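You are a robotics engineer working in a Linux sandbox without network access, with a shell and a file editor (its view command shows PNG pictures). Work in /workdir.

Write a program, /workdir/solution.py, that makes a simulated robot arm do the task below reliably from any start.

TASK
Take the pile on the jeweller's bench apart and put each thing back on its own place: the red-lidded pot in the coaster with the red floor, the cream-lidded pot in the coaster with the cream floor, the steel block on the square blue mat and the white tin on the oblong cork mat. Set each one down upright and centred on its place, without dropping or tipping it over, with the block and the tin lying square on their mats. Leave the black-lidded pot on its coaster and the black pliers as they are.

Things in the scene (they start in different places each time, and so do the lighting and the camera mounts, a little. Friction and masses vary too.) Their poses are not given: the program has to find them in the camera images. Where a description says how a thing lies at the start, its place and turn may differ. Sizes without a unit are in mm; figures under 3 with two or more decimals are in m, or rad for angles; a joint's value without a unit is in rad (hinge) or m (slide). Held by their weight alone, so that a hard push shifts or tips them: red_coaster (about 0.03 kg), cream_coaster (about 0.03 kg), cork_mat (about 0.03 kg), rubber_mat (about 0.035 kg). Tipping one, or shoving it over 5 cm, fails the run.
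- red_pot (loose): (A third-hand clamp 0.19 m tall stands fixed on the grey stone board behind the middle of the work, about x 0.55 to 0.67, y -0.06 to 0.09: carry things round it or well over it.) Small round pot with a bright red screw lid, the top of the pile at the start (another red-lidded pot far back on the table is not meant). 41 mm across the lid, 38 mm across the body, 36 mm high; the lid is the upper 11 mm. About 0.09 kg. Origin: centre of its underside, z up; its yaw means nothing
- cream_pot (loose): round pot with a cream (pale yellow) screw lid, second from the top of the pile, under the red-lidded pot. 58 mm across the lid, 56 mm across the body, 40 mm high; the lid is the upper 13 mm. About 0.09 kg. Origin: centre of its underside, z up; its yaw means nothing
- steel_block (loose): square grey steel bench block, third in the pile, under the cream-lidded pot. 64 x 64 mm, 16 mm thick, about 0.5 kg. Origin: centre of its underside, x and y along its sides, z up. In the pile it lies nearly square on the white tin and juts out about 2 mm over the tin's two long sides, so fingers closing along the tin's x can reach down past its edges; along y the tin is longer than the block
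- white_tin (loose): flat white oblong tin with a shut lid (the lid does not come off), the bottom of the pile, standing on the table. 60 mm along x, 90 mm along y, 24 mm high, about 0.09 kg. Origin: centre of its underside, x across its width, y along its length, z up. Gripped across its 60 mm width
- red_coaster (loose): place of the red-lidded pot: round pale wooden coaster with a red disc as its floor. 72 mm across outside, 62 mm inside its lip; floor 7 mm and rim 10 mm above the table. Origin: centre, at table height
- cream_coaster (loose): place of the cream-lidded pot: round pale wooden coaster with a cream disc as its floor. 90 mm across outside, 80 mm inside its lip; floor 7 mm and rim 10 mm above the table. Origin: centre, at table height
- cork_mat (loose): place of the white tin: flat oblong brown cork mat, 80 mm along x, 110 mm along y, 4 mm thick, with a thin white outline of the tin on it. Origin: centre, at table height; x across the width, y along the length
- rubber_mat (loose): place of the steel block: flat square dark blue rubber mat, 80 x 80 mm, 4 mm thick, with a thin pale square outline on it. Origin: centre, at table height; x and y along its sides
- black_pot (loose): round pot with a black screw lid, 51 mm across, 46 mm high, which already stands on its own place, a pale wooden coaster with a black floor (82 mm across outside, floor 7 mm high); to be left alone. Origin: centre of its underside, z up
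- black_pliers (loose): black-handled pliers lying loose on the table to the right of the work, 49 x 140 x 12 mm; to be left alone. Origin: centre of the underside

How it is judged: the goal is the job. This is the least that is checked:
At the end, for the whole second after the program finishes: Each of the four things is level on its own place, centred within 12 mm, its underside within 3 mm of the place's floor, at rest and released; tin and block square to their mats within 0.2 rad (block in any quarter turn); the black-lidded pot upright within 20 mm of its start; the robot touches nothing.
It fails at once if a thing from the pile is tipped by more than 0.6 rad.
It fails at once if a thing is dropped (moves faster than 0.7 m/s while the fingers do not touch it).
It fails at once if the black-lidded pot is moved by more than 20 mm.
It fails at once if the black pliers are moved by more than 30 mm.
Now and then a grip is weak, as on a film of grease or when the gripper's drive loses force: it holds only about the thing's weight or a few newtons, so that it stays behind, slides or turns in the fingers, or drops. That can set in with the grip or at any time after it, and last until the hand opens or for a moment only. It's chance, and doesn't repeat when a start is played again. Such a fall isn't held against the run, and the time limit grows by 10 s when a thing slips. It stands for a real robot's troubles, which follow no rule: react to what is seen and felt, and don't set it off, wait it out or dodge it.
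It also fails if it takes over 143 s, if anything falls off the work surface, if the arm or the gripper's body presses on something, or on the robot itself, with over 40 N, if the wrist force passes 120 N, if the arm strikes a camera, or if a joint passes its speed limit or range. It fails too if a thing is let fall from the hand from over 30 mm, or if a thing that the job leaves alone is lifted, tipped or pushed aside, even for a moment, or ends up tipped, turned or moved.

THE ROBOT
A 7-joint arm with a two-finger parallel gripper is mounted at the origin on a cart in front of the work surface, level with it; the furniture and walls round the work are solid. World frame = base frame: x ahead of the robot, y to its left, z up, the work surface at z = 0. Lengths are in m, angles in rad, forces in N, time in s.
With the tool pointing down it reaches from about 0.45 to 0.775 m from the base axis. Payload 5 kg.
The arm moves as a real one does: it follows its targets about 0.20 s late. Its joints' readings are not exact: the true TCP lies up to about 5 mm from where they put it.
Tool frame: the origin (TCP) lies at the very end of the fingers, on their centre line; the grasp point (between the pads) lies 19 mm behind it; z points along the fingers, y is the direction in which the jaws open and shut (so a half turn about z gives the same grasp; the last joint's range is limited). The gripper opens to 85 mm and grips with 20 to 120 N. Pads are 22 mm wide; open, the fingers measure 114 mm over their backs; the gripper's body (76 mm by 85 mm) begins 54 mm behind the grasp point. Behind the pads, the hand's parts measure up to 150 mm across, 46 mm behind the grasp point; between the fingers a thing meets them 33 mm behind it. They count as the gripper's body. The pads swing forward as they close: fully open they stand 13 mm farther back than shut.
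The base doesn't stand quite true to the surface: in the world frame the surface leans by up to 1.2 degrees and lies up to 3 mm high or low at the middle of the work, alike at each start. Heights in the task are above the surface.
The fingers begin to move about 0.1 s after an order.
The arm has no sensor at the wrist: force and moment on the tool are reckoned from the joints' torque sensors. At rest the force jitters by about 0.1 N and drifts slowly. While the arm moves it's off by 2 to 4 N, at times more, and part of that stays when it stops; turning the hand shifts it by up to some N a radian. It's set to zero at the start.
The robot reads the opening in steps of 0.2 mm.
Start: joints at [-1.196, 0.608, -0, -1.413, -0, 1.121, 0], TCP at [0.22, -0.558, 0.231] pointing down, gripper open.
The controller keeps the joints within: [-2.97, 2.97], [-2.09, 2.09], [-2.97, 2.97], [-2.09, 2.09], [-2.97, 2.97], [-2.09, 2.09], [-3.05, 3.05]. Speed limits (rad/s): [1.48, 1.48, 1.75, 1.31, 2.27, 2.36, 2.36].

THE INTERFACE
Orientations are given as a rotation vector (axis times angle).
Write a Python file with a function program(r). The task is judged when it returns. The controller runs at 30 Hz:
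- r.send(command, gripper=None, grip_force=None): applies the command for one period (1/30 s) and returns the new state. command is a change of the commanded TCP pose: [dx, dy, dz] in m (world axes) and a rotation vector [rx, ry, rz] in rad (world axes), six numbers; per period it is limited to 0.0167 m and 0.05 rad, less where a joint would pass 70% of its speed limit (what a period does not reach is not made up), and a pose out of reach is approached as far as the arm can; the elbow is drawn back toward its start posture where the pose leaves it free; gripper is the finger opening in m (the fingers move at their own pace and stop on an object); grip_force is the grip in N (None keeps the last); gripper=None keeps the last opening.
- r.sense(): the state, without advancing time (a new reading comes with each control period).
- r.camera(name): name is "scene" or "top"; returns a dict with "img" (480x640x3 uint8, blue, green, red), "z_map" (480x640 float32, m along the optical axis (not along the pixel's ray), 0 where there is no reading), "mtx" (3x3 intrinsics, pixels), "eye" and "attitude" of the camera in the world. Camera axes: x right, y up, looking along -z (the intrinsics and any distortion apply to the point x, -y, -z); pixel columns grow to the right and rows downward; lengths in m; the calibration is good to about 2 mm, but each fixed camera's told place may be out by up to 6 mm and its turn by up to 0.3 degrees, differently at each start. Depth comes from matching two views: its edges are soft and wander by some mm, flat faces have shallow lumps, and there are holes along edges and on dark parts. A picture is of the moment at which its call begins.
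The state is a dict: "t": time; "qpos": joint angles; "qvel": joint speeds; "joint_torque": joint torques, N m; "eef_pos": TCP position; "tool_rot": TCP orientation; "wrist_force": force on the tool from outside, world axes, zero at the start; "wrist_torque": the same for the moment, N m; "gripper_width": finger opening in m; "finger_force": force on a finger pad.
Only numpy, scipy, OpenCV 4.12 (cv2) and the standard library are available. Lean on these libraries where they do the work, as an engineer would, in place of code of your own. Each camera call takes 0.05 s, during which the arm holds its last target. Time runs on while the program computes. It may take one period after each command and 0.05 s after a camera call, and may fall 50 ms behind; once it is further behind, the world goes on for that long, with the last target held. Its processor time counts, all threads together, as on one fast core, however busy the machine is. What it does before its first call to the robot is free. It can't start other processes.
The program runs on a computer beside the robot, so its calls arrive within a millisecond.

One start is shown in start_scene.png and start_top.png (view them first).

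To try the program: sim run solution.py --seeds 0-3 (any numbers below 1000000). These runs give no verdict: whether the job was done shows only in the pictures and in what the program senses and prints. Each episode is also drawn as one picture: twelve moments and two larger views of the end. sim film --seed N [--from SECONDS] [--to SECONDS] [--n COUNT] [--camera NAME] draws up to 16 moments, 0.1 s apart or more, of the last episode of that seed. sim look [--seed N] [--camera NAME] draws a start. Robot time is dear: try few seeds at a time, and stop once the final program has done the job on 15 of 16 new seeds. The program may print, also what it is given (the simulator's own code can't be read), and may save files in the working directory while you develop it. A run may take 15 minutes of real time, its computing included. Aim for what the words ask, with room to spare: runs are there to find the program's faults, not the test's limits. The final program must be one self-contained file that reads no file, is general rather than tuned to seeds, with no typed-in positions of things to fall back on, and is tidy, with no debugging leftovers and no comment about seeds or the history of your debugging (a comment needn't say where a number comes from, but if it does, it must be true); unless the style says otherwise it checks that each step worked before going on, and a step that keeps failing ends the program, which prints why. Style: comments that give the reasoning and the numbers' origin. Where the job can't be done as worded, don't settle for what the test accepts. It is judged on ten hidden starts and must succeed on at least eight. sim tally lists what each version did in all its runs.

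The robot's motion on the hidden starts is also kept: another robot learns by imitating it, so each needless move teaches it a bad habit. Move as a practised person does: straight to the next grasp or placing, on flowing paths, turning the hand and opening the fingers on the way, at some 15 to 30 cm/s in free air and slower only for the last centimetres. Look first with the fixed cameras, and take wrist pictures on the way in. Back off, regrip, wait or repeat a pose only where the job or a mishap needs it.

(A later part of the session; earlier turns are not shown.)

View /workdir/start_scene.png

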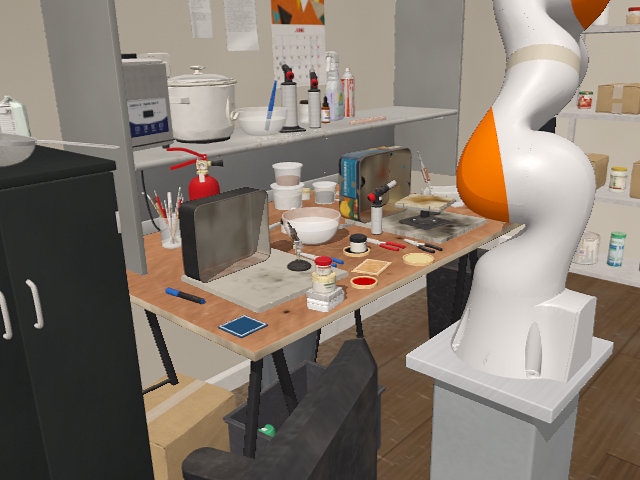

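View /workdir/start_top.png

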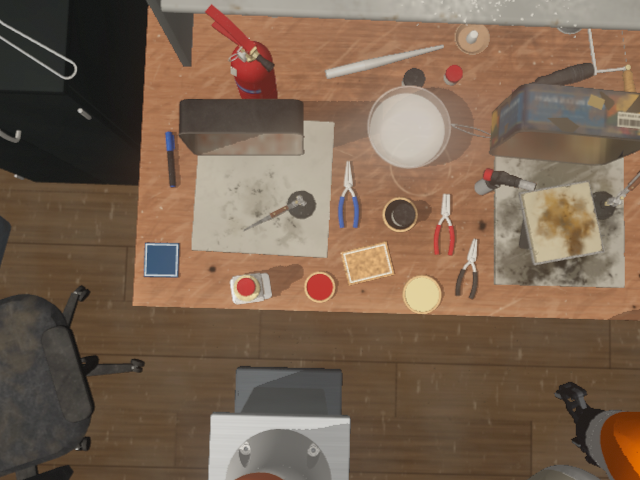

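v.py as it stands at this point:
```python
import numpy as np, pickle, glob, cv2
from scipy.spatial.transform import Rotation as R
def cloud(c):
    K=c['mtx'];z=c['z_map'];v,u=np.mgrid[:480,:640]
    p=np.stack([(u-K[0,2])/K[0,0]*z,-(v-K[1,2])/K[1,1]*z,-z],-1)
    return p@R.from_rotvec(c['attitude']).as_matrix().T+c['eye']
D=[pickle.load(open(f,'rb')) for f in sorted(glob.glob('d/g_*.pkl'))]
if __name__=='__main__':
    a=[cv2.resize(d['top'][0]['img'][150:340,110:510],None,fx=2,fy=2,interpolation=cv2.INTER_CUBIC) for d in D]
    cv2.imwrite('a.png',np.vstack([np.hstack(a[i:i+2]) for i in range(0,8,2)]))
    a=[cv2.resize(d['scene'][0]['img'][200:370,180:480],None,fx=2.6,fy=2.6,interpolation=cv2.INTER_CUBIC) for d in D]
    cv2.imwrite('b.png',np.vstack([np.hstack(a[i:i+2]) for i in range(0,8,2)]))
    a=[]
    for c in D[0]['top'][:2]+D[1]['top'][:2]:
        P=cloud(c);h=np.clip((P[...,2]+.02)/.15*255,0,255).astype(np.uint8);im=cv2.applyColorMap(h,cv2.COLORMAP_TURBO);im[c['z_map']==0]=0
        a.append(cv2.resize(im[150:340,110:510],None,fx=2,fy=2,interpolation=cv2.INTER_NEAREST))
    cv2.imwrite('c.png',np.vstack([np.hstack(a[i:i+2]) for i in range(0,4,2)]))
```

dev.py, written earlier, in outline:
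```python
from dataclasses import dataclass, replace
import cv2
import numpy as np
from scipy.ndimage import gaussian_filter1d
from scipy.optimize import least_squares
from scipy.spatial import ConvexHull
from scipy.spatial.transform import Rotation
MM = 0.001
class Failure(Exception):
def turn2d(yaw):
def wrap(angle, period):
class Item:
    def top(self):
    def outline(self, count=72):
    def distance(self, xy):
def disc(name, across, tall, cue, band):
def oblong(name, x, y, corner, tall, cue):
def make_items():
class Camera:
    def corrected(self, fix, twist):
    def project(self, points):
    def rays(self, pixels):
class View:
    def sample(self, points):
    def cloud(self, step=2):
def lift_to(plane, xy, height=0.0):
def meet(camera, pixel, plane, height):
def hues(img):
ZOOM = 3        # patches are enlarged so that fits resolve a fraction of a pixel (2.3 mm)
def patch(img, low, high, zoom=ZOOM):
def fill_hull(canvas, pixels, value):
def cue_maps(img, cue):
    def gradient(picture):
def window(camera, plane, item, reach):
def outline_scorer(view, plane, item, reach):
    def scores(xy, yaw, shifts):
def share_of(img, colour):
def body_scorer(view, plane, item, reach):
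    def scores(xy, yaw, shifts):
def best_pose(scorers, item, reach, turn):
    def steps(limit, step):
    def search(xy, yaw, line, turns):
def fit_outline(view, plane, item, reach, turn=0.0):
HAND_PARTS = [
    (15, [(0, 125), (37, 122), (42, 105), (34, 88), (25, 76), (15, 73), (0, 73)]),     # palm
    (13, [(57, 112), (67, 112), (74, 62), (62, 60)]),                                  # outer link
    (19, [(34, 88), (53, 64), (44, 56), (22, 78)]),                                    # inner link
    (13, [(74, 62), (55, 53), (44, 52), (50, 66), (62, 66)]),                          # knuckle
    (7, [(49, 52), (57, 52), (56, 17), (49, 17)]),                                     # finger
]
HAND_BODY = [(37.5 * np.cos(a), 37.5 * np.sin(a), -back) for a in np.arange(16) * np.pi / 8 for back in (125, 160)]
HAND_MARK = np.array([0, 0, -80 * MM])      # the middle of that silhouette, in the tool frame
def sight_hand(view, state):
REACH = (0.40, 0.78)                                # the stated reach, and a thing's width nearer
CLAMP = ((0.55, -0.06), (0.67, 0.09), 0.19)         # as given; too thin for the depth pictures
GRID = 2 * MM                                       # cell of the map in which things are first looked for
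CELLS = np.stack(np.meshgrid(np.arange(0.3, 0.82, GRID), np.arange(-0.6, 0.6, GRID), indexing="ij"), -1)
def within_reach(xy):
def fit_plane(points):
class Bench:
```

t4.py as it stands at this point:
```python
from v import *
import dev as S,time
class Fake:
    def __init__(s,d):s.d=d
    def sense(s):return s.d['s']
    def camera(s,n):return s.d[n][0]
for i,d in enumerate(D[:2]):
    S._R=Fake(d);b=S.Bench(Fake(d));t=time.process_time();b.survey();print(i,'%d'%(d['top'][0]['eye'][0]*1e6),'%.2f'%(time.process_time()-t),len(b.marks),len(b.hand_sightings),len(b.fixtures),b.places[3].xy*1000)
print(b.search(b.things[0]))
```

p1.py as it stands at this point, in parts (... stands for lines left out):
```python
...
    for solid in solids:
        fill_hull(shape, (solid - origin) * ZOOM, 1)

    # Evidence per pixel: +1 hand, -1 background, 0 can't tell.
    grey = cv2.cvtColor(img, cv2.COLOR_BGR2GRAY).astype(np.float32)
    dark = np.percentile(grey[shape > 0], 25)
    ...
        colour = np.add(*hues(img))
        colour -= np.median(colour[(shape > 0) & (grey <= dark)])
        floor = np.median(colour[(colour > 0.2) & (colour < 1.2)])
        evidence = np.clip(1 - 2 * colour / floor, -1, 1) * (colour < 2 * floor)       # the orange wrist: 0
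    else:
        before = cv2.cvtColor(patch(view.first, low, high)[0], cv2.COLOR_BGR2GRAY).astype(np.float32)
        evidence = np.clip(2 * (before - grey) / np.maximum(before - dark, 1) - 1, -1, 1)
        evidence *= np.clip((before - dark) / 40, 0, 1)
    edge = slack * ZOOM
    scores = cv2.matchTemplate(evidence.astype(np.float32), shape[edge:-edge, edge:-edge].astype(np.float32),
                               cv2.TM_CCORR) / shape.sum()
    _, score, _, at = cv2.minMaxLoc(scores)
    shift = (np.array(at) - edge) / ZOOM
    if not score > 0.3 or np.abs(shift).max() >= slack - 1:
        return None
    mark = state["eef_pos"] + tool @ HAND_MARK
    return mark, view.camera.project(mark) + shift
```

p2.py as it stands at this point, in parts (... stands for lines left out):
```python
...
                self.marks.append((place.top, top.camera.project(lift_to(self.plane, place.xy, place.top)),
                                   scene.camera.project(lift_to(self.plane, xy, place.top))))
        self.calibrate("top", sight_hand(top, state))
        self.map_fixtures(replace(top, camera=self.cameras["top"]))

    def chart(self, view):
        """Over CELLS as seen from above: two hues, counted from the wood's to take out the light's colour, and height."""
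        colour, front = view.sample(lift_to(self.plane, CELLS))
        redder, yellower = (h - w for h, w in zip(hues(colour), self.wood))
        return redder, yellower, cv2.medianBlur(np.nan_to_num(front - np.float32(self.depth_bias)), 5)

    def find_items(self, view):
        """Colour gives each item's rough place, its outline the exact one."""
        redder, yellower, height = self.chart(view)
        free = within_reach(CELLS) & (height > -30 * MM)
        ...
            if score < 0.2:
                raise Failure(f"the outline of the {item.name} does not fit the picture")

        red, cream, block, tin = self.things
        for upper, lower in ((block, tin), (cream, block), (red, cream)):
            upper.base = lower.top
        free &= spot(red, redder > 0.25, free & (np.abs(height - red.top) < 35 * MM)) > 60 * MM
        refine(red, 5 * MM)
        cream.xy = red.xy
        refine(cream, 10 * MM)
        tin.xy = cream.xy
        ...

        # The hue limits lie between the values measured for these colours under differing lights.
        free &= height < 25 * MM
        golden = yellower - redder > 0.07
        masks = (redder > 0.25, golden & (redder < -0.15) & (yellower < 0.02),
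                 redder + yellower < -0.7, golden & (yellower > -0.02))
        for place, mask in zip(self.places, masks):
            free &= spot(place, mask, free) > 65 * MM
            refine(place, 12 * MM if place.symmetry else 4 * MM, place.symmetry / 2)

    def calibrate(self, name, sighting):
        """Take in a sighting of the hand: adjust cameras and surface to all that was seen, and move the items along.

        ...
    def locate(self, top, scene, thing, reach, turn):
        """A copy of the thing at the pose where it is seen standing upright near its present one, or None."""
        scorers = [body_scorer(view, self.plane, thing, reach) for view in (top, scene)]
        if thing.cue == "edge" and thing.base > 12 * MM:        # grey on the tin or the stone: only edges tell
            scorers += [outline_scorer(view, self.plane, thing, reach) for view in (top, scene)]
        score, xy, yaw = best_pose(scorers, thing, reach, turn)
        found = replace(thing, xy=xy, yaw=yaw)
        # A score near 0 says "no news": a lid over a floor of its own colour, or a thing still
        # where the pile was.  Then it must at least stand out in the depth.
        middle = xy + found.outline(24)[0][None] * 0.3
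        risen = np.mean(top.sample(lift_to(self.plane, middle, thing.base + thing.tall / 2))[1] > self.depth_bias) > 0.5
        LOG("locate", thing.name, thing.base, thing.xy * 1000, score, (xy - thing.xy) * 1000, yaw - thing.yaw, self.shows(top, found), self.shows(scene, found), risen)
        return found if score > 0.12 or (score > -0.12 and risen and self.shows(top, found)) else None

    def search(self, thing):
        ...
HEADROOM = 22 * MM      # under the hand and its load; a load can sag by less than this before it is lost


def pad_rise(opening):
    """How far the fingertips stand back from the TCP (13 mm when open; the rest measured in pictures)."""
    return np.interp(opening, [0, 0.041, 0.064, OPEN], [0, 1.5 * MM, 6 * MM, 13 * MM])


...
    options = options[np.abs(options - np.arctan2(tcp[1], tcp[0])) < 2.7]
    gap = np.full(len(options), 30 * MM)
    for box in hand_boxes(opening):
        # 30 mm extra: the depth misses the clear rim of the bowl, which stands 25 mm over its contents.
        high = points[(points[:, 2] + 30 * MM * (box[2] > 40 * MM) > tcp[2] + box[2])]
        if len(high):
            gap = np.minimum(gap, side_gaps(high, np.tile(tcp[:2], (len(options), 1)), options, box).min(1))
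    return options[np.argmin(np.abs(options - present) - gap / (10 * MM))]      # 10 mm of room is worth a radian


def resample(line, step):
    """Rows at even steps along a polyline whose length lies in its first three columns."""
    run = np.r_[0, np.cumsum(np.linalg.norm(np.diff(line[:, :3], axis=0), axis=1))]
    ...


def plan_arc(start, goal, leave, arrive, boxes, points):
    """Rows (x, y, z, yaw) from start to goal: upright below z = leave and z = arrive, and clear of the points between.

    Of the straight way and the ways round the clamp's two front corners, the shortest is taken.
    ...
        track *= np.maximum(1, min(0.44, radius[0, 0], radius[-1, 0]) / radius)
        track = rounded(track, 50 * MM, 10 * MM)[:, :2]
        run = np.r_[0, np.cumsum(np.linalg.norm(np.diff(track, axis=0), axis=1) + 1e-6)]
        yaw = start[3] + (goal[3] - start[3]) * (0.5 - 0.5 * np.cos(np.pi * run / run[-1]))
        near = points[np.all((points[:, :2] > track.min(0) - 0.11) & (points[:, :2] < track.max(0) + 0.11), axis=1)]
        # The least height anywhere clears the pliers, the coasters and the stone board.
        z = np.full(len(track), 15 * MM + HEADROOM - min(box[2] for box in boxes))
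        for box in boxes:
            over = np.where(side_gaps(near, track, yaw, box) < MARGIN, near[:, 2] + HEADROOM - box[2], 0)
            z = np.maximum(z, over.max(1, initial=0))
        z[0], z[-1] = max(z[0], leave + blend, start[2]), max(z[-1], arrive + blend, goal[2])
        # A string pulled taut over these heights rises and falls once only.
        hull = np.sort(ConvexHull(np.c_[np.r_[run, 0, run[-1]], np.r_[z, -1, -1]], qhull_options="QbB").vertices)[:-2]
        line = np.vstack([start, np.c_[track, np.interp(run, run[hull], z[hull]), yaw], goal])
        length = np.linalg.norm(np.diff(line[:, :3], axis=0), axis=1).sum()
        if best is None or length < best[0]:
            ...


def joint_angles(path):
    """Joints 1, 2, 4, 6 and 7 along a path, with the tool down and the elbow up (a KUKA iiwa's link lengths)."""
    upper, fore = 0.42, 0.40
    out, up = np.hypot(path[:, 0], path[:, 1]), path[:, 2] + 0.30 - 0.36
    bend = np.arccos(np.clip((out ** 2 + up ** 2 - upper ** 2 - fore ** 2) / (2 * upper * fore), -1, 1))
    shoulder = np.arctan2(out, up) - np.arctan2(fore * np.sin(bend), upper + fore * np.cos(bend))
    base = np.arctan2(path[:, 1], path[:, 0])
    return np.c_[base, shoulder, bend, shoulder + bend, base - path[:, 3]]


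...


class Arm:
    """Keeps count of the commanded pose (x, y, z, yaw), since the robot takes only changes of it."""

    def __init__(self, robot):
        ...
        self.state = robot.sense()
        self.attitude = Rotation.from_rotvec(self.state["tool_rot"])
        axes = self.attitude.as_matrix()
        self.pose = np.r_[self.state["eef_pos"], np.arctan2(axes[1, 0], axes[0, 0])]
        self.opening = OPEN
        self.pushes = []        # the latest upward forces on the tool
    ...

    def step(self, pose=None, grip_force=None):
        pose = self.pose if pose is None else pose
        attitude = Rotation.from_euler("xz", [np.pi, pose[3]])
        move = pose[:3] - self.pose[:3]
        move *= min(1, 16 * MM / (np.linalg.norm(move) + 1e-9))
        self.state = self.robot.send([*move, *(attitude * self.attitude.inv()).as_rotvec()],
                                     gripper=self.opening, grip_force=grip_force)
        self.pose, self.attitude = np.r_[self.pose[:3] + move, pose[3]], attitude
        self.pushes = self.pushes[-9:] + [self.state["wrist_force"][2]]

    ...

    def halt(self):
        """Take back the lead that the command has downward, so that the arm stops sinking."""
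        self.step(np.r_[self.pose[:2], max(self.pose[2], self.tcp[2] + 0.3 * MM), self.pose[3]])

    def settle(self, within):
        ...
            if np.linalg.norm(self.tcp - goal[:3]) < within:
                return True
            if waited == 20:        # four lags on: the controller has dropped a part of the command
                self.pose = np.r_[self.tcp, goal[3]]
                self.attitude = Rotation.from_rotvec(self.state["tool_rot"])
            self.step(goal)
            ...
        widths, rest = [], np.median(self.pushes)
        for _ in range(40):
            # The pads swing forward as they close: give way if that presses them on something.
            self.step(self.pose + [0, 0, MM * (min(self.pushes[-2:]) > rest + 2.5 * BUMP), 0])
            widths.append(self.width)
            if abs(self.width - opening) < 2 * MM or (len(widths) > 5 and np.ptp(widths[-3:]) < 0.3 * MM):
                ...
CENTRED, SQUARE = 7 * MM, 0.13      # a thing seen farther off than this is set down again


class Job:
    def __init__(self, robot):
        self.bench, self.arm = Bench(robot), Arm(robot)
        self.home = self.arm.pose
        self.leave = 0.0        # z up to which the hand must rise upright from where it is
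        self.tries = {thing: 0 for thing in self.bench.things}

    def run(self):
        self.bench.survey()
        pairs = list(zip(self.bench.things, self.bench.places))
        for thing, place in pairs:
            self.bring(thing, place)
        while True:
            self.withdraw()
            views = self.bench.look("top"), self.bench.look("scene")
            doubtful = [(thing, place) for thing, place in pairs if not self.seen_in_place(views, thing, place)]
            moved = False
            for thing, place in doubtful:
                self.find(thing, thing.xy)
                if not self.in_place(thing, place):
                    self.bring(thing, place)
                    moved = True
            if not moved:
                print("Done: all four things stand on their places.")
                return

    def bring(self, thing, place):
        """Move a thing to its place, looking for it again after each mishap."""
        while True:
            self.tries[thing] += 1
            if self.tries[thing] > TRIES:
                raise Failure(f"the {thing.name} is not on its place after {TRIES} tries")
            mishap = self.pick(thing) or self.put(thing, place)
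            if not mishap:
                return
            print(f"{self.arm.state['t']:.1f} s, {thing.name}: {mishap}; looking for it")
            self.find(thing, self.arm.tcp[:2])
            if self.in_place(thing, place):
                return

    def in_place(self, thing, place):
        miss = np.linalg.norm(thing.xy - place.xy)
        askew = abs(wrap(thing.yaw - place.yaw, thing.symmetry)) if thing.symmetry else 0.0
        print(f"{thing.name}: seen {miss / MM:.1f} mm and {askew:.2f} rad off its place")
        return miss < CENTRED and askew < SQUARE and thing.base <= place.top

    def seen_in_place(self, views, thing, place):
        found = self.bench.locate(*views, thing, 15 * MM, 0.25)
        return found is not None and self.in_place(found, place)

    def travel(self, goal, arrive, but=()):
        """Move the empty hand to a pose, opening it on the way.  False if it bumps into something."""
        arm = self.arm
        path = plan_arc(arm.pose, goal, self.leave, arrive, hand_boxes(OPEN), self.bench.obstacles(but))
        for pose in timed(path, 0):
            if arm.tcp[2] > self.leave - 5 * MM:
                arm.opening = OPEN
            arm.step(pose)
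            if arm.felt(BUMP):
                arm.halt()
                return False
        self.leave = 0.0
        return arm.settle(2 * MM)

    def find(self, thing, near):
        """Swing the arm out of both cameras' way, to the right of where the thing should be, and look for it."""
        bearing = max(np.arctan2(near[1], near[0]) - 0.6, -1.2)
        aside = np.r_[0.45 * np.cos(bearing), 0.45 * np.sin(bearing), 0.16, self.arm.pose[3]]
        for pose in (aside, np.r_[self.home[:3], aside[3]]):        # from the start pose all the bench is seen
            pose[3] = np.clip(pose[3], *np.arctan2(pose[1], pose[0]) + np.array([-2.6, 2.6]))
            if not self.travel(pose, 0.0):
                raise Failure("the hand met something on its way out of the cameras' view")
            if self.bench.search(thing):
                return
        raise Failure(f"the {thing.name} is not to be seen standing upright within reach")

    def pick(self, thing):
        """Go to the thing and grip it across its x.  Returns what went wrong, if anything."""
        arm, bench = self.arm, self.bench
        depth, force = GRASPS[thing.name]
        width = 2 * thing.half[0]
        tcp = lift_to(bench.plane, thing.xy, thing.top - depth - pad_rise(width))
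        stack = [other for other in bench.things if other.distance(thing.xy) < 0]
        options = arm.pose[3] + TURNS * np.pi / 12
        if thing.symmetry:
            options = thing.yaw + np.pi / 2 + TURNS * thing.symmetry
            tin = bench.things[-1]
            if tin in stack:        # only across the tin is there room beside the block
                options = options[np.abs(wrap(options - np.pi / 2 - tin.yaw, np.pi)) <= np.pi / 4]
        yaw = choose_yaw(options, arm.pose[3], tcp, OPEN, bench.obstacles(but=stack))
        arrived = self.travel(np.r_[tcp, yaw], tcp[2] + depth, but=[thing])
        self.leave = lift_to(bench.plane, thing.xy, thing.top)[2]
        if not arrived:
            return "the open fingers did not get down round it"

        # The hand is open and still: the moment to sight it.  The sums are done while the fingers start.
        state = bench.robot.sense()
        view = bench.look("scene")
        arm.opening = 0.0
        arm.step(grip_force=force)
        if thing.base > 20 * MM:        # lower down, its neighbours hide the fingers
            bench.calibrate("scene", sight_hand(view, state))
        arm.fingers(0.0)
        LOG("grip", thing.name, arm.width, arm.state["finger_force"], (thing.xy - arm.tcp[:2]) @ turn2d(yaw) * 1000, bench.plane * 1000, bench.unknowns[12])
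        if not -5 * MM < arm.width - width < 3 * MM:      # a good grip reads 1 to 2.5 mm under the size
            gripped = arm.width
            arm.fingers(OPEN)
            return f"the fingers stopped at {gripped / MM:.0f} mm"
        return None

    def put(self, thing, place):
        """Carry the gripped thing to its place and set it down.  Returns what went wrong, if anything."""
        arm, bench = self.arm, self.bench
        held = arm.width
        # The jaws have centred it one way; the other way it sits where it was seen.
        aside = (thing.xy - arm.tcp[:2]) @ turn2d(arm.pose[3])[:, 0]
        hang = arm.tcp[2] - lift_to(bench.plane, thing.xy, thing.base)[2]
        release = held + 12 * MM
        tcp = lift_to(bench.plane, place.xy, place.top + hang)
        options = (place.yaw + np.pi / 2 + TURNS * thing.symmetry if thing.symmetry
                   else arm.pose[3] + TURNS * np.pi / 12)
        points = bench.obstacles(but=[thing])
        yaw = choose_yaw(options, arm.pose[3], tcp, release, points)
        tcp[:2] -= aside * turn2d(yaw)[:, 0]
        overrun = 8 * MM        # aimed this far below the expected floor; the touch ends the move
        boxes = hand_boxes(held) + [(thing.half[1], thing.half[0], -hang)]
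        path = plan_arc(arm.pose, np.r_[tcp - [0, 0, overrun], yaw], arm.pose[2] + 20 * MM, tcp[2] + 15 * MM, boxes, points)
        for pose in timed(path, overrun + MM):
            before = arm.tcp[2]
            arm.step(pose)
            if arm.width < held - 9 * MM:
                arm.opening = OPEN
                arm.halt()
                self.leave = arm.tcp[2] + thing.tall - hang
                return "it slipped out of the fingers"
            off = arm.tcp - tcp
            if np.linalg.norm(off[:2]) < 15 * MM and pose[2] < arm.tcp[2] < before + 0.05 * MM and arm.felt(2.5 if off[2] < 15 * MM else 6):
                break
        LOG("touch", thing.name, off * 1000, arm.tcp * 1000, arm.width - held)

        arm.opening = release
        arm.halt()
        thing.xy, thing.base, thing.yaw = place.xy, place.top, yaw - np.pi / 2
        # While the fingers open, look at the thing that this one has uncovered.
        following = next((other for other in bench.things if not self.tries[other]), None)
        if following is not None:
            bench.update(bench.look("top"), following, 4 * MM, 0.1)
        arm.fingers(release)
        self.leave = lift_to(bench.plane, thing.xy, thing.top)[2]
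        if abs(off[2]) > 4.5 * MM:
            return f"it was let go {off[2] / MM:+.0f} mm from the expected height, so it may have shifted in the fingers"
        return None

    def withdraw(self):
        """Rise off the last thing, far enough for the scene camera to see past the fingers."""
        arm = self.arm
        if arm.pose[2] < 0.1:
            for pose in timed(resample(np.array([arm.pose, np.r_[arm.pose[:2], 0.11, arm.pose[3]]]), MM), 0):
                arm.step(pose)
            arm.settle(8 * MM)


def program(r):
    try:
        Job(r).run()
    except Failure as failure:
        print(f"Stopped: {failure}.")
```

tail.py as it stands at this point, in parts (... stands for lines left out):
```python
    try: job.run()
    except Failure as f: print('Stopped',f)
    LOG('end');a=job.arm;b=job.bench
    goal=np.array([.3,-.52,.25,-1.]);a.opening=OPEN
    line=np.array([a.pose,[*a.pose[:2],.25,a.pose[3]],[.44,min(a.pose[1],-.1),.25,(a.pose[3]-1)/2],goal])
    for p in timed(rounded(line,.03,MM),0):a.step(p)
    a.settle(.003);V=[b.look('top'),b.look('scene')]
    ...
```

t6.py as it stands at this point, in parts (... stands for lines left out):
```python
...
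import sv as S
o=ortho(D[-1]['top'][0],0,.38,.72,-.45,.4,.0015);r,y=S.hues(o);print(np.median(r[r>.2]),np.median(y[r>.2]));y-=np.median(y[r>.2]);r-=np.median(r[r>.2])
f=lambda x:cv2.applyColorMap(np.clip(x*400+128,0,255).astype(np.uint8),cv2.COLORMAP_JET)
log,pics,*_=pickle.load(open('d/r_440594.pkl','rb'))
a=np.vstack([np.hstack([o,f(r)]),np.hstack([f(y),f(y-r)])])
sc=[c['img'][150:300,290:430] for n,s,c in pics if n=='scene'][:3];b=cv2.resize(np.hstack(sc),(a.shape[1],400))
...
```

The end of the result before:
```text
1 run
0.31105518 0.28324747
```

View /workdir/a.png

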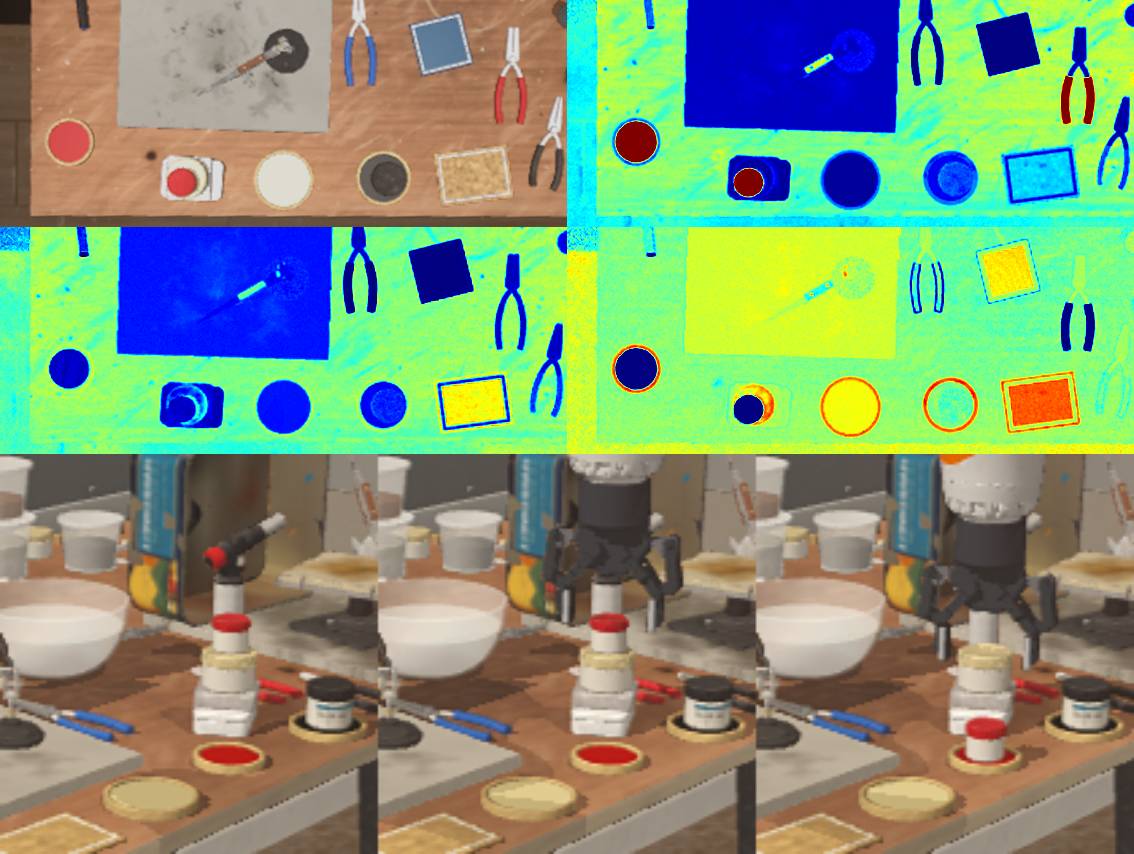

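```bash
cd /workdir; python3 - <<'E'
s=open('p1.py').read()
s=s.replace("""        evidence = np.clip(1 - 2 * colour / floor, -1, 1) * (colour < 2 * floor)       # the orange wrist: 0
""","""        evidence = np.clip(1 - 2 * colour / floor, -1, 1)
        weight = colour < 2 * floor                     # not the orange wrist
""").replace("        evidence *= np.clip((before - dark) / 40, 0, 1)\n","        weight = np.clip((before - dark) / 40, 0, 1)    # dark on dark tells nothing\n")
s=s.replace("# Evidence per pixel: +1 hand, -1 background, 0 can't tell.","# Evidence per pixel, from +1 for hand to -1 for background.")
a=s.index("    scores = cv2.matchTemplate(evidence");b=s.index("        return None\n    mark")
s=s[:a]+"""    shape = np.float32(shape[edge:-edge, edge:-edge])
    scores = cv2.matchTemplate(np.float32(evidence * weight), shape, cv2.TM_CCORR)
    _, score, _, (x, y) = cv2.minMaxLoc(scores)
    telling = np.sum(weight[y:y + shape.shape[0], x:x + shape.shape[1]] * shape)
    shift = (np.array([x, y]) - edge) / ZOOM
    LOG("hand", score / telling, telling / shape.sum(), shift)
    if not (score > 0.35 * telling and telling > 0.3 * shape.sum() and np.abs(shift).max() < slack - 1):
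"""+s[b:]
open('p1.py','w').write(s)

s=open('p2.py').read()
a=s.index("        def spot(");b=s.index("        red, cream, block, tin =")
s=s[:a]+'''        def spot(item, mask, allowed, reach):
            """Try the spots where a disc of the item's area best fills the mask and stands alone in it."""
            radius = np.sqrt(np.prod(item.half)) * (1.13 if item.symmetry else 1.0) / GRID
            r = np.hypot(*np.ogrid[-40:41, -40:41])
            inner, outer = r < radius, (r > radius + 3) & (r < radius + 8)
            fill = allowed * cv2.filter2D(np.float32(mask), -1, inner / inner.sum() - outer / outer.sum())
            for _ in range(3):
                cell = CELLS[np.unravel_index(fill.argmax(), fill.shape)]
                item.xy = meet(view.camera, view.camera.project(lift_to(self.plane, cell)), self.plane, item.top)
                score, item.xy, item.yaw = fit_outline(view, self.plane, item, reach, item.symmetry / 2)
                away = np.linalg.norm(CELLS - cell, axis=-1)
                LOG("spot", item.name, fill.max(), score)
                if score > 0.3:         # true fits score from 0.4 up
                    return away > 60 * MM
                fill[away < 40 * MM] = 0
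            raise Failure(f"the {item.name} is not to be seen")

        def refine(item, reach, turn=0.0):
            score, item.xy, item.yaw = fit_outline(view, self.plane, item, reach, turn)
            LOG("spot", item.name, 0, score)
            if score < 0.15:
                raise Failure(f"the outline of the {item.name} does not show in the pile")

'''+s[b:]
s=s.replace("""< 35 * MM)) > 60 * MM
        refine(red, 5 * MM)
""","""< 35 * MM), 5 * MM)
""")
a=s.index("        golden = yellower");b=s.index("    def calibrate(")
s=s[:a]+'''        golden = yellower - redder
        masks = (redder > 0.25, (golden > 0.02) & (redder < -0.15) & (yellower < 0.02),
                 redder + yellower < -0.7, (golden > 0.07) & (yellower > -0.02))
        for place, mask in zip(self.places, masks):
            free &= spot(place, mask, free, (12 if place.symmetry else 5) * MM)

'''+s[b:]
s=s.replace('''        self.map_fixtures(replace(top, camera=self.cameras["top"]))
''','''        self.map_fixtures(replace(top, camera=self.cameras["top"]))
        # The first pictures serve as background from now on, so the pile is painted over with wood.
        for name, camera in self.cameras.items():
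            self.first[name] = self.first[name].copy()
            for thing in self.things:
                ring, normals = thing.outline(32)
                rim = thing.xy + (ring + 3 * MM * normals) @ turn2d(thing.yaw).T
                solid = np.vstack([lift_to(self.plane, rim, h) for h in (thing.base, thing.top + 2 * MM)])
                fill_hull(self.first[name], camera.project(solid), np.median(colours[level], 0).tolist())
''')
s=s.replace('''        if thing.cue == "edge" and thing.base > 12 * MM:        # grey on the tin or the stone: only edges tell
''','''        if thing.base > 12 * MM:        # on the pile or the stone, grey stands on grey: the outline must help
''')
s=s.replace('''        # A score near 0 says "no news": a lid over a floor of its own colour, or a thing still
        # where the pile was.  Then it must at least stand out in the depth.
''','''        clearest = max(scorer(xy, yaw, np.zeros((1, 2)))[0] for scorer in scorers)
        # A score near 0 says "no news", as with a lid seen from above over a floor of its own
        # colour.  Then the thing must at least stand out in the depth.
''').replace("return found if score > 0.12 or (score > -0.12 and risen and self.shows(top, found)) else None","return found if score > -0.15 and (clearest > 0.25 or (risen and self.shows(top, found))) else None").replace("thing.xy * 1000, score,","thing.xy * 1000, score, clearest,")

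# lean
s=s.replace('''def resample(line''','''def room_along_jaws(tcp, yaw, points):
    """How far from the TCP the nearest point lies that the links could meet along the jaws, and on which side (+-1)."""
    across, along = ((points[:, :2] - tcp[:2]) @ turn2d(yaw)).T
    along = along[(np.abs(across) < 25 * MM) & (points[:, 2] + UNSEEN > tcp[2] + 45 * MM)]
    nearest = min(along, key=abs, default=1.0)
    return abs(nearest), np.sign(nearest)


def resample(line''')
s=s.replace('''        # 30 mm extra: the depth misses the clear rim of the bowl, which stands 25 mm over its contents.
        high = points[(points[:, 2] + 30 * MM * (box[2] > 40 * MM) > tcp[2] + box[2])]''','''        high = points[points[:, 2] + UNSEEN * (box[2] > 40 * MM) > tcp[2] + box[2]]''')
s=s.replace('''

def pad_rise''','''# The depth misses the clear rim of the bowl at the back: by the colour pictures it stands some
# 25 mm over the water, and up to 12 mm nearer than the depth puts the water's edge.
UNSEEN = 30 * MM
ROOM = 86 * MM          # needed from the TCP along the jaws: 70 for the links, those 12, and 4 to spare


def pad_rise''',1)
s=s.replace('"""Rows (x, y, z, yaw) from start','"""Rows (x, y, z, yaw, lean) from start')
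s=s.replace("""        yaw = start[3] + (goal[3] - start[3]) * (0.5 - 0.5 * np.cos(np.pi * run / run[-1]))
""","""        angles = start[3:] + np.outer(0.5 - 0.5 * np.cos(np.pi * run / run[-1]), goal[3:] - start[3:])
""").replace("side_gaps(near, track, yaw, box)","side_gaps(near, track, angles[:, 0], box)").replace("z[hull]), yaw], goal","z[hull]), angles], goal")
s=s.replace('''    """Joints 1, 2, 4, 6 and 7 along a path, with the tool down and the elbow up (a KUKA iiwa's link lengths)."""
    upper, fore = 0.42, 0.40
    out, up = np.hypot(path[:, 0], path[:, 1]), path[:, 2] + 0.30 - 0.36
''','''    """Roughly, joints 1, 2, 4, 6 and 7 along a path (a KUKA iiwa's link lengths, which fit the start pose)."""
    shoulder_z, upper, fore, hand = 0.36, 0.42, 0.40, 0.30
    yaw, lean = path[:, 3:].T
    wrist = path[:, :3] + hand * np.c_[np.sin(yaw) * np.sin(lean), -np.cos(yaw) * np.sin(lean), np.cos(lean)]
    out, up = np.hypot(wrist[:, 0], wrist[:, 1]), wrist[:, 2] - shoulder_z
''').replace("base = np.arctan2(path[:, 1], path[:, 0])","base = np.arctan2(wrist[:, 1], wrist[:, 0])").replace("base - path[:, 3]]","base - yaw]")
s=s.replace('''"""Keeps count of the commanded pose (x, y, z, yaw), since the robot takes only changes of it."""''','''"""Keeps count of the commanded pose, since the robot takes only changes of it.

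    A pose is (x, y, z, yaw, lean): the tool points down, but for a lean about its own x.
    """''')
s=s.replace("np.arctan2(axes[1, 0], axes[0, 0])]","np.arctan2(axes[1, 0], axes[0, 0]), 0.0]").replace("[np.pi, pose[3]]","[np.pi + pose[4], pose[3]]").replace("+ move, pose[3]]","+ move, pose[3:]]").replace("0.3 * MM), self.pose[3]])","0.3 * MM), self.pose[3:]])").replace("np.r_[self.tcp, goal[3]]","np.r_[self.tcp, goal[3:]]").replace("2.5 * BUMP), 0])","2.5 * BUMP), 0, 0])")
a=s.index("class Job:")
s=s[:a]+'''class Job:
    def __init__(self, robot):
        self.bench, self.arm = Bench(robot), Arm(robot)
        self.home = self.arm.pose
        self.leave = 0.0        # z up to which the hand must rise upright from where it is
        self.place = dict(zip(self.bench.things, self.bench.places))
        self.tries = dict.fromkeys(self.bench.things, 0)
        self.unchecked = []     # things set down but not yet seen standing on their places

    def run(self):
        self.bench.survey()
        for thing in self.bench.things:
            self.bring(thing)
        while self.unchecked:
            self.withdraw()
            self.check(self.bench.look("top"), self.bench.look("scene"))
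            if self.unchecked:      # hidden from here, or off its place
                thing = self.unchecked.pop(0)
                self.find(thing, thing.xy)
                if not self.in_place(thing, thing):
                    self.bring(thing)
        print("Done: all four things were seen standing on their places.")

    def bring(self, thing):
        """Move a thing to its place, looking for it again after each mishap."""
        while True:
            self.tries[thing] += 1
            if self.tries[thing] > TRIES:
                raise Failure(f"the {thing.name} is not on its place after {TRIES} tries")
            mishap = self.pick(thing) or self.put(thing)
            if not mishap:
                self.unchecked.append(thing)
                return
            print(f"{self.arm.state['t']:.1f} s, {thing.name}: {mishap}; looking for it")
            # It may have knocked those that were set down before.
            self.unchecked = [other for other in self.bench.things if self.tries[other] and other is not thing]
            self.find(thing, self.arm.tcp[:2])
            if self.in_place(thing, thing):
                return

    def in_place(self, thing, seen):
        place = self.place[thing]
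        miss = np.linalg.norm(seen.xy - place.xy)
        askew = abs(wrap(seen.yaw - place.yaw, thing.symmetry)) if thing.symmetry else 0.0
        print(f"{thing.name}: seen {miss / MM:.1f} mm and {askew:.2f} rad off its place")
        return miss < CENTRED and askew < SQUARE and seen.base == place.top

    def check(self, top, scene):
        """Strike off the things that these pictures show standing on their places."""
        for thing in list(self.unchecked):
            if self.bench.shows(top, thing) or self.bench.shows(scene, thing):
                seen = self.bench.locate(top, scene, thing, 15 * MM, 0.2)
                if seen is not None and self.in_place(thing, seen):
                    self.unchecked.remove(thing)

    def travel(self, goal, arrive=0.0, opening=OPEN, but=()):
        """Move the empty hand to a pose, opening it on the way.  False if it bumps into something."""
        arm = self.arm
        path = plan_arc(arm.pose, goal, self.leave, arrive, hand_boxes(opening), self.bench.obstacles(but))
        for pose in timed(path, 0):
            if arm.tcp[2] > self.leave + 15 * MM:
                arm.opening = opening
            arm.step(pose)
            if arm.felt(BUMP):
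                arm.halt()
                return False
        self.leave = 0.0
        return arm.settle(2 * MM)

    def find(self, thing, near):
        """Swing the arm out of both cameras' way, to the right of where the thing should be, and look for it."""
        bearing = max(np.arctan2(near[1], near[0]) - 0.6, -1.2)
        aside = np.array([0.45 * np.cos(bearing), 0.45 * np.sin(bearing), 0.16])
        for spot in (aside, self.home[:3]):         # from the start pose all the bench is seen
            facing = np.arctan2(spot[1], spot[0])
            if not self.travel(np.r_[spot, np.clip(self.arm.pose[3], facing - 2.6, facing + 2.6), 0.0]):
                raise Failure("the hand met something on its way out of the cameras' view")
            if self.bench.search(thing):
                return
        raise Failure(f"the {thing.name} is not to be seen standing upright within reach")

    def pick(self, thing):
        """Go to the thing and grip it across its x.  Returns what went wrong, if anything."""
        arm, bench = self.arm, self.bench
        depth, force = GRASPS[thing.name]
        width = 2 * thing.half[0]
        tcp = lift_to(bench.plane, thing.xy, thing.top - depth - pad_rise(width))
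        stack = [other for other in bench.things if other.distance(thing.xy) < 0]
        points = bench.obstacles(but=stack)
        options = arm.pose[3] + TURNS * np.pi / 12
        if thing.symmetry:
            options = thing.yaw + np.pi / 2 + TURNS * thing.symmetry
            tin = bench.things[-1]
            if tin in stack:        # only across the tin is there room beside the block
                options = options[np.abs(wrap(options - np.pi / 2 - tin.yaw, np.pi)) <= np.pi / 4]
        yaw = choose_yaw(options, arm.pose[3], tcp, OPEN, points)
        # Wide open, the links stand 5 mm farther out than ROOM allows for.
        opening = np.clip(OPEN + 2 * (room_along_jaws(tcp, yaw, points)[0] - ROOM - 5 * MM), width + 13 * MM, OPEN)
        arrived = self.travel(np.r_[tcp, yaw, 0.0], tcp[2] + depth, opening, but=[thing])
        self.leave = lift_to(bench.plane, thing.xy, thing.top)[2]
        if not arrived:
            return "the open fingers did not get down round it"

        # The hand is open and still: the moment for pictures.  They are worked on while the fingers close.
        state, scene = bench.robot.sense(), bench.look("scene")
        arm.opening = 0.0
        arm.step(grip_force=force)
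        if self.tries[thing] == 1:
            if self.unchecked:
                self.check(bench.look("top"), scene)
            if opening == OPEN and thing.base > 20 * MM:        # lower down, its neighbours hide the fingers
                bench.calibrate("scene", sight_hand(scene, state))
        arm.fingers(0.0)
        LOG("grip", thing.name, arm.width, arm.state["finger_force"], opening, bench.plane * 1000, bench.unknowns[12])
        if not -5 * MM < arm.width - width < 3 * MM:        # a good grip reads up to 2.5 mm under the size
            gripped = arm.width
            arm.fingers(opening)
            return f"the fingers stopped at {gripped / MM:.0f} mm"
        return None

    def set_down_pose(self, thing, hang):
        """The hand's pose at which the thing, whose underside is `hang` below the TCP, meets its place."""
        arm, bench, place = self.arm, self.bench, self.place[thing]
        tcp = lift_to(bench.plane, place.xy, place.top + hang)
        points = bench.obstacles(but=[thing])
        options = (place.yaw + np.pi / 2 + TURNS * thing.symmetry if thing.symmetry
                   else arm.pose[3] + TURNS * np.pi / 12)
        yaw = choose_yaw(options, arm.pose[3], tcp, arm.width + RELEASE, points)
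        across, along = turn2d(yaw).T
        # The jaws have centred it one way; the other way it sits where it was seen.
        tcp[:2] -= across * ((thing.xy - arm.tcp[:2]) @ turn2d(arm.pose[3])[:, 0])

        # The tin has only one grip.  If its mat lies too near the bowl for the links, the hand leans
        # away about the tin's near lower edge, which draws the links back 70 mm a radian; at 0.25 rad
        # they also rise over the rim.
        room, side = room_along_jaws(tcp, yaw, points)
        lean = side * np.clip((ROOM - room) / (70 * MM), 0, 0.25) if thing.symmetry else 0.0
        from_edge = np.array([side * thing.half[0], hang])
        shift, rise = turn2d(lean) @ from_edge - from_edge
        return np.r_[tcp[:2] + shift * along, tcp[2] + rise, yaw, lean]

    def put(self, thing):
        """Carry the gripped thing to its place and set it down.  Returns what went wrong, if anything."""
        arm, bench, place = self.arm, self.bench, self.place[thing]
        held = arm.width
        hang = arm.tcp[2] - lift_to(bench.plane, thing.xy, thing.base)[2]
        goal = self.set_down_pose(thing, hang)
        overrun = 9 * MM        # aimed this far below the expected floor; the touch ends the move
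        boxes = hand_boxes(held) + [(thing.half[1], thing.half[0], -hang)]
        path = plan_arc(arm.pose, goal - [0, 0, overrun, 0, 0], arm.pose[2] + 20 * MM, goal[2] + 15 * MM,
                        boxes, bench.obstacles(but=[thing]))
        touched = False
        for pose in timed(path, overrun + MM):
            before = arm.tcp[2]
            arm.step(pose)
            if arm.width < held - 9 * MM:
                arm.opening = held + RELEASE
                arm.halt()
                self.leave = arm.tcp[2] + thing.tall - hang
                return "it slipped out of the fingers"
            off = arm.tcp - goal[:3]
            sinking = pose[2] < arm.tcp[2] < before + 0.05 * MM
            # In the slow last stretch the force reading is steady to about 1 N.
            if sinking and np.linalg.norm(off[:2]) < 15 * MM and arm.felt(2.5 if off[2] < 15 * MM else 6):
                touched = True
                break
        LOG("touch", thing.name, touched, off * 1000, arm.tcp * 1000, arm.width - held, goal[4])

        thing.xy, thing.base, thing.yaw = place.xy, place.top, goal[3] - np.pi / 2
        self.let_go(held, gently=abs(goal[4]) > 0.02)
        self.leave = lift_to(bench.plane, thing.xy, thing.top)[2]
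        if not touched:
            return "it was not felt to meet its place"
        if off[2] > 8 * MM:
            return f"it met its place {off[2] / MM:.0f} mm early, so it has shifted in the fingers"
        return None

    def let_go(self, held, gently):
        arm = self.arm
        arm.opening = held + (MM if gently else RELEASE)
        arm.halt()
        if gently:      # a thing that stands on one edge is let down between the slowly parting pads
            for extra in np.linspace(MM, RELEASE, 14):
                arm.opening = held + extra
                arm.step()
        # While the fingers open, look at the thing that this one has uncovered.
        following = next((thing for thing, tries in self.tries.items() if not tries), None)
        if following is not None:
            self.bench.update(self.bench.look("top"), following, 4 * MM, 0.1)
        arm.fingers(held + RELEASE)

    def withdraw(self):
        """Rise off the last thing, far enough for the scene camera to see past the fingers."""
        start = self.arm.pose
        if start[2] < 0.1:
            line = np.array([start, np.r_[start[:2], 0.05, start[3:]], np.r_[start[:2], 0.11, start[3], 0.0]])
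            for pose in timed(rounded(line, 5 * MM, MM), 0):
                self.arm.step(pose)
            self.arm.settle(8 * MM)


def program(r):
    try:
        Job(r).run()
    except Failure as failure:
        print(f"Stopped: {failure}.")
'''
s=s.replace("TRIES = 4\n","TRIES = 4\nRELEASE = 11 * MM                   # the fingers open by only this much until they are clear above\n")
open('p2.py','w').write(s)
s=open('tail.py').read()
s=s.replace("-.52,.25,-1.]","-.52,.25,-1.,0]").replace("[*a.pose[:2],.25,a.pose[3]]","[*a.pose[:2],.25,a.pose[3],0]").replace("(a.pose[3]-1)/2]","(a.pose[3]-1)/2,0]")
open('tail.py','w').write(s)
E
cat p1.py p2.py tail.py > dev.py; cat > t4.py <<'E'
from v import *
import dev as S,time
class Fake:
    def __init__(s,d):s.d=d
    def sense(s):return s.d['s']
    def camera(s,n):return s.d[n][0]
L=[];S.LOG=lambda *a:L.append(a)
for i,d in enumerate(D):
    L.clear();b=S.Bench(Fake(d));b.survey();ok=b.search(b.things[0]);l=[a for a in L if a[0]=='locate'][0]
    print(i,np.array([a[2] for a in L if a[0]=='spot']),np.array([a[3] for a in L if a[0]=='spot']),np.array([a[1:3] for a in L if a[0]=='hand']),ok,np.array(l[4:6]))
log,pics,T,P,plane,cams,bias=pickle.load(open('d/r_440594.pkl','rb'))
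for n,s,c in pics[2:9]:
    if n=='scene':L.clear();S.sight_hand(S.View(S.Camera(**cams[n]),c['img'],None,pics[1][2]['img']),s);print(L)
E
OPENBLAS_NUM_THREADS=1 python3 t4.py &&  for s in 21-21 16-16 109-109 113-113; do sim run dev.py --seeds $s > o$s.txt & done; wait; cat o21-21.txt o16-16.txt o109-109.txt o113-113.txt | grep -v -e spot -e update -e drawn -e printed
```

```text
0 [1.   0.   0.   0.   0.96 0.86 0.87 0.59] [0.77 0.48 0.51 0.5  0.82 0.66 0.64 0.51] [[0.56 0.84]] True [0.76 0.84]
1 [0.99 0.   0.   0.   0.94 0.87 0.82 0.67] [0.73 0.44 0.55 0.46 0.76 0.63 0.57 0.55] [[0.57 0.84]] True [0.72 0.83]
2 [1.   0.   0.   0.   0.96 0.82 0.85 0.64] [0.75 0.4  0.54 0.51 0.84 0.68 0.63 0.48] [[0.55 0.85]] True [0.69 0.76]
3 [0.98 0.   0.   0.   0.98 0.82 0.83 0.65] [0.72 0.6  0.52 0.44 0.85 0.57 0.59 0.54] [[0.64 0.88]] True [0.65 0.72]
4 [0.99 0.   0.   0.   0.96 0.92 0.82 0.64] [0.68 0.6  0.56 0.47 0.81 0.7  0.56 0.48] [[0.74 0.81]] True [0.66 0.8 ]
5 [1.   0.   0.   0.   0.97 0.93 0.84 0.65] [0.76 0.44 0.5  0.52 0.85 0.68 0.55 0.51] [[0.52 0.85]] True [0.7  0.79]
6 [1.   0.   0.   0.   0.94 0.95 0.88 0.63] [0.78 0.44 0.55 0.38 0.76 0.73 0.56 0.41] [[0.49 0.83]] True [0.73 0.79]
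7 [0.99 0.   0.   0.   0.96 0.85 0.84 0.63] [0.75 0.63 0.52 0.44 0.85 0.69 0.6  0.49] [[0.52 0.87]] True [0.71 0.82]
8 [0.99 0.   0.   0.   0.98 0.84 0.83 0.86 0.64] [0.75 0.57 0.55 0.46 0.85 0.21 0.63 0.64 0.54] [[0.6  0.87]] True [0.7  0.83]
9 [0.98 0.   0.   0.   0.94 0.83 0.81 0.63] [0.66 0.59 0.51 0.44 0.78 0.67 0.59 0.51] [[0.56 0.84]] True [0.66 0.75]
10 [1.   0.   0.   0.   0.98 0.87 0.83 0.64] [0.79 0.45 0.5  0.49 0.84 0.63 0.57 0.47] [[0.57 0.83]] True [0.73 0.79]
11 [1.   0.   0.   0.   0.94 0.98 0.88 0.62] [0.74 0.43 0.52 0.54 0.76 0.74 0.57 0.48] [[0.45 0.87]] True [0.66 0.81]
12 [0.98 0.   0.   0.   0.98 0.84 0.82 0.67] [0.76 0.41 0.51 0.36 0.84 0.63 0.55 0.48] [[0.58 0.82]] True [0.63 0.75]
13 [0.98 0.   0.   0.   0.97 0.85 0.83 0.61] [0.68 0.62 0.54 0.45 0.85 0.68 0.62 0.5 ] [[0.58 0.85]] True [0.63 0.72]
14 [1.   0.   0.   0.   0.95 0.84 0.81 0.63] [0.7  0.4  0.52 0.38 0.79 0.63 0.59 0.53] [[0.7  0.83]] True [0.71 0.81]
15 [1.   0.   0.   0.   0.95 0.87 0.82 0.65] [0.67 0.44 0.54 0.52 0.75 0.64 0.48 0.48] [[0.77 0.84]] True [0.71 0.83]
16 [1.   0.   0.   0.   0.97 0.86 0.83 0.68] [0.78 0.6  0.54 0.53 0.86 0.67 0.58 0.56] [[0.57 0.83]] True [0.66 0.75]
17 [0.99 0.   0.   0.   0.97 0.83 0.88 0.63] [0.68 0.67 0.53 0.44 0.84 0.66 0.63 0.5 ] [[0.75 0.86]] True [0.71 0.82]
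18 [0.97 0.   0.   0.   0.98 0.84 0.84 0.66] [0.72 0.62 0.55 0.45 0.84 0.69 0.61 0.55] [[0.54 0.81]] True [0.71 0.8 ]
19 [0.97 0.   0.   0.   0.97 0.83 0.85 0.62] [0.7  0.64 0.55 0.48 0.85 0.62 0.6  0.56] [[0.54 0.81]] True [0.71 0.84]
20 [0.99 0.   0.   0.   0.99 0.78 0.83 0.61] [0.79 0.41 0.48 0.37 0.84 0.66 0.62 0.54] [[0.63 0.86]] True [0.73 0.77]
21 [0.98 0.   0.   0.   0.97 0.83 0.84 0.64] [0.73 0.45 0.54 0.45 0.84 0.59 0.6  0.51] [[0.54 0.81]] True [0.72 0.79]
22 [1.   0.   0.   0.   0.96 0.84 0.77 0.88 0.62] [0.78 0.42 0.54 0.49 0.84 0.18 0.73 0.64 0.51] [[0.62 0.85]] True [0.73 0.79]
23 [1.   0.   0.   0.   0.96 0.97 0.86 0.63] [0.73 0.53 0.5  0.52 0.83 0.71 0.57 0.48] [[0.48 0.83]] True [0.64 0.75]
24 [0.98 0.   0.   0.   0.97 0.89 0.82 0.64] [0.71 0.36 0.5  0.46 0.83 0.65 0.57 0.52] [[0.73 0.84]] True [0.68 0.82]
[('hand', np.float32(0.3072479), np.float32(0.5615503), array([ 0.  , -0.33]))]
[('hand', np.float32(0.40710217), np.float32(0.6568338), array([ 0.  , -0.67]))]
[('hand', np.float32(0.52811414), np.float32(0.77010584), array([0., 0.]))]
[('hand', np.float32(0.61850244), np.float32(0.82219535), array([0., 0.]))]
seed 21: ran (29.6 s, 0.4 s of it while the program computed)
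  peaks (forces smoothed over 0.04 s; joint_speed as a share of its limit): {'wrist_N': 29.43, 'joint_speed': 0.6}
    0.32 hand 0.5425 0.8145 [-1.    0.67]
    2.58 hand 0.6893 0.9223 [-0.67 -1.  ]
    3.04 grip red pot 0.0386 24.4881 0.085 [ 1.7  16.59  2.58] 0.0014
    6.34 touch red pot True [-0.02 -0.16 -2.19] [447.42 134.02  25.15] -0.0002 0.0
    9.29 locate red pot 0.007 [447.49 133.74] 0.2283 0.5581 [3.3 0.3] 0.0 True True True
    red pot: seen 3.3 mm and 0.00 rad off its place
    9.29 hand 0.6942 0.9292 [-0.33  0.  ]
    9.59 grip cream pot 0.0567 25.2219 0.085 [ 1.67 16.53  2.56] 0.0013
    13.56 touch cream pot True [-0.02 -0.16 -3.15] [489.71 286.19  24.34] 0.0 0.0
    17.04 locate cream pot 0.007 [489.74 286.27] 0.2411 0.4945 [ 3.6 -0.9] 0.0 True True True
    cream pot: seen 3.7 mm and 0.00 rad off its place
    17.04 hand 0.7137 0.95 [ 0.   -0.33]
    17.31 grip steel block 0.063 42.6091 0.085 [ 1.62 16.57  2.32] 0.0013
    19.24 touch steel block True [-0.12 -0.14 -0.8 ] [ 450.1  -188.28    1.7 ] 0.0 0.0
    20.96 locate steel block 0.004 [ 450.23 -188.07] 0.8902 0.9614 [0.  1.5] 0.0 True True True
    steel block: seen 1.5 mm and 0.00 rad off its place
    21.26 grip white tin 0.059 31.9964 0.085 [ 1.62 16.57  2.32] 0.0013
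    23.56 touch white tin True [-0.21 -0.03 -1.65] [ 660.27 -265.24   11.67] -0.0002 0.25
    25.06 locate white tin 0.004 [ 662.13 -264.91] 0.5828 0.8308 [-3.6  0.9] 0.0 False True False
    white tin: seen 3.7 mm and 0.00 rad off its place
    Done: all four things were seen standing on their places.
    25.06 end
    FINAL red pot (array([3.3, 0.3]), '') [447.34 133.56]
    FINAL cream pot (array([ 3.6, -0.9]), '') [489.66 286.36]
    FINAL steel block (array([0. , 1.5]), np.float64(0.0)) [ 450.23 -188.07]
    FINAL white tin (array([-3. ,  1.5]), np.float64(0.03)) [ 662.13 -264.91]
    tag 456332
1 run
seed 16: ran (32.73 s, 0.4 s of it while the program computed)
  peaks (forces smoothed over 0.04 s; joint_speed as a share of its limit): {'wrist_N': 22.76, 'joint_speed': 0.61}
    0.30 hand 0.5655 0.8349 [4.   4.33]
    4.52 hand 0.6697 0.9683 [0.   1.67]
    4.98 grip red pot 0.0386 24.4988 0.085 [-4.95 12.43  2.91] 0.0057
    8.48 touch red pot True [-0.15  0.2  -0.25] [ 535.66 -266.87   13.76] 0.0 0.0
    11.97 locate red pot 0.007 [ 536.42 -268.6 ] 0.1677 0.4179 [ 0.6 -0.9] 0.0 True True True
    red pot: seen 1.1 mm and 0.00 rad off its place
    11.97 hand 0.6428 0.9507 [-0.33  0.  ]
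    12.27 grip cream pot 0.0567 25.1994 0.085 [-5.05 12.36  3.05] 0.0061
    15.37 touch cream pot True [ 0.    0.21 -0.14] [ 440.51 -172.77   17.86] 0.0 0.0
    18.35 locate cream pot 0.007 [ 440.48 -172.91] 0.2408 0.4914 [ 2.1 -2.4] 0.0 True True True
    cream pot: seen 3.2 mm and 0.00 rad off its place
    18.35 hand 0.646 0.9653 [0.   0.33]
    18.62 grip steel block 0.0632 42.3942 0.085 [-5.01 12.35  3.2 ] 0.0058
    20.72 touch steel block True [-0.11  0.2  -0.2 ] [446.77 101.78   4.16] -0.0002 0.0
    22.67 locate steel block 0.004 [446.85 101.39] 0.9067 0.9587 [0. 0.] 0.0 True True True
    steel block: seen 0.0 mm and 0.00 rad off its place
    22.97 grip white tin 0.059 31.9084 0.085 [-5.01 12.35  3.2 ] 0.0058
    26.77 touch white tin True [-0.23  0.16  0.02] [ 653.74 -282.     10.78] -0.0002 0.2493
    28.27 locate white tin 0.004 [ 655.58 -281.69] 0.6351 0.7964 [-4.5  0. ] 0.01 False True True
    white tin: seen 4.5 mm and 0.01 rad off its place
    Done: all four things were seen standing on their places.
    28.27 end
    FINAL red pot (array([-0.6, -0.6]), '') [ 536.27 -268.63]
    FINAL cream pot (array([ 0.9, -2.1]), '') [ 440.56 -172.97]
    FINAL steel block (array([0., 0.]), np.float64(0.0)) [446.85 101.39]
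    FINAL white tin (array([-2.1, -1.5]), np.float64(0.03)) [ 655.58 -281.69]
    tag 431167
1 run
seed 109: ran (16.43 s, 0.45 s of it while the program computed)
  peaks (forces smoothed over 0.04 s; joint_speed as a share of its limit): {'wrist_N': 88.75, 'joint_speed': 0.5}
    0.23 hand 0.6199 0.8806 [6.67 4.  ]
    2.86 hand 0.6672 0.8017 [0.33 0.33]
    3.33 grip red pot 0.0386 24.3097 0.085 [-11.02   8.48   6.16] 0.0054
    5.69 touch red pot True [ 0.05 -0.31  0.63] [445.8  110.07  21.73] 0.0 0.0
    8.07 locate red pot 0.007 [445.74 110.48] 0.2438 0.5628 [ 1.5 -1.5] 0.0 True True True
    red pot: seen 2.1 mm and 0.00 rad off its place
    8.07 hand 0.6553 0.9125 [0.33 0.  ]
    8.38 grip cream pot 0.0567 24.5207 0.085 [-10.94   8.54   6.14] 0.0053
    10.24 touch cream pot True [-0.01 -0.22  0.18] [445.58 -37.62  20.46] 0.0 0.0
    12.0 s, steel block: the open fingers did not get down round it; looking for it
    Stopped the hand met something on its way out of the cameras' view
    12.06 end
    FINAL red pot (array([ 1.5, -1.5]), '') [445.96 110.68]
    FINAL cream pot (array([ 0. , -1.5]), '') [445.58 -37.29]
    FINAL steel block None [ 456.36 -326.98]
    FINAL white tin None [ 652.79 -263.09]
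    tag 436423
1 run
seed 113: stopped at 12.82 s: the force at the wrist passed 120 N (12.82 s, 0.27 s of it while the program computed)
  peaks (forces smoothed over 0.04 s; joint_speed as a share of its limit): {'wrist_N': 122.01, 'joint_speed': 0.5}
    0.26 hand 0.731 0.8432 [-1.33 -0.33]
    3.82 hand 0.7542 0.9887 [-1.   -0.67]
    4.28 grip red pot 0.0386 24.2901 0.085 [-6.53 11.68  3.16] 0.0027
    6.42 touch red pot True [-0.06 -0.19 -0.18] [503.95 291.39  23.65] 0.0 0.0
    8.43 locate red pot 0.007 [503.75 292.25] 0.1685 0.4925 [3.  1.5] 0.0 True True True
    red pot: seen 3.4 mm and 0.00 rad off its place
    8.43 hand 0.7584 0.9711 [-0.33  0.  ]
    8.73 grip cream pot 0.0567 24.2687 0.085 [-6.63 11.62  3.27] 0.003
    10.73 touch cream pot True [-0.03  0.21 -0.28] [448.21 -26.62  19.  ] 0.0 0.0
    12.8 s, steel block: the open fingers did not get down round it; looking for it
1 run
```

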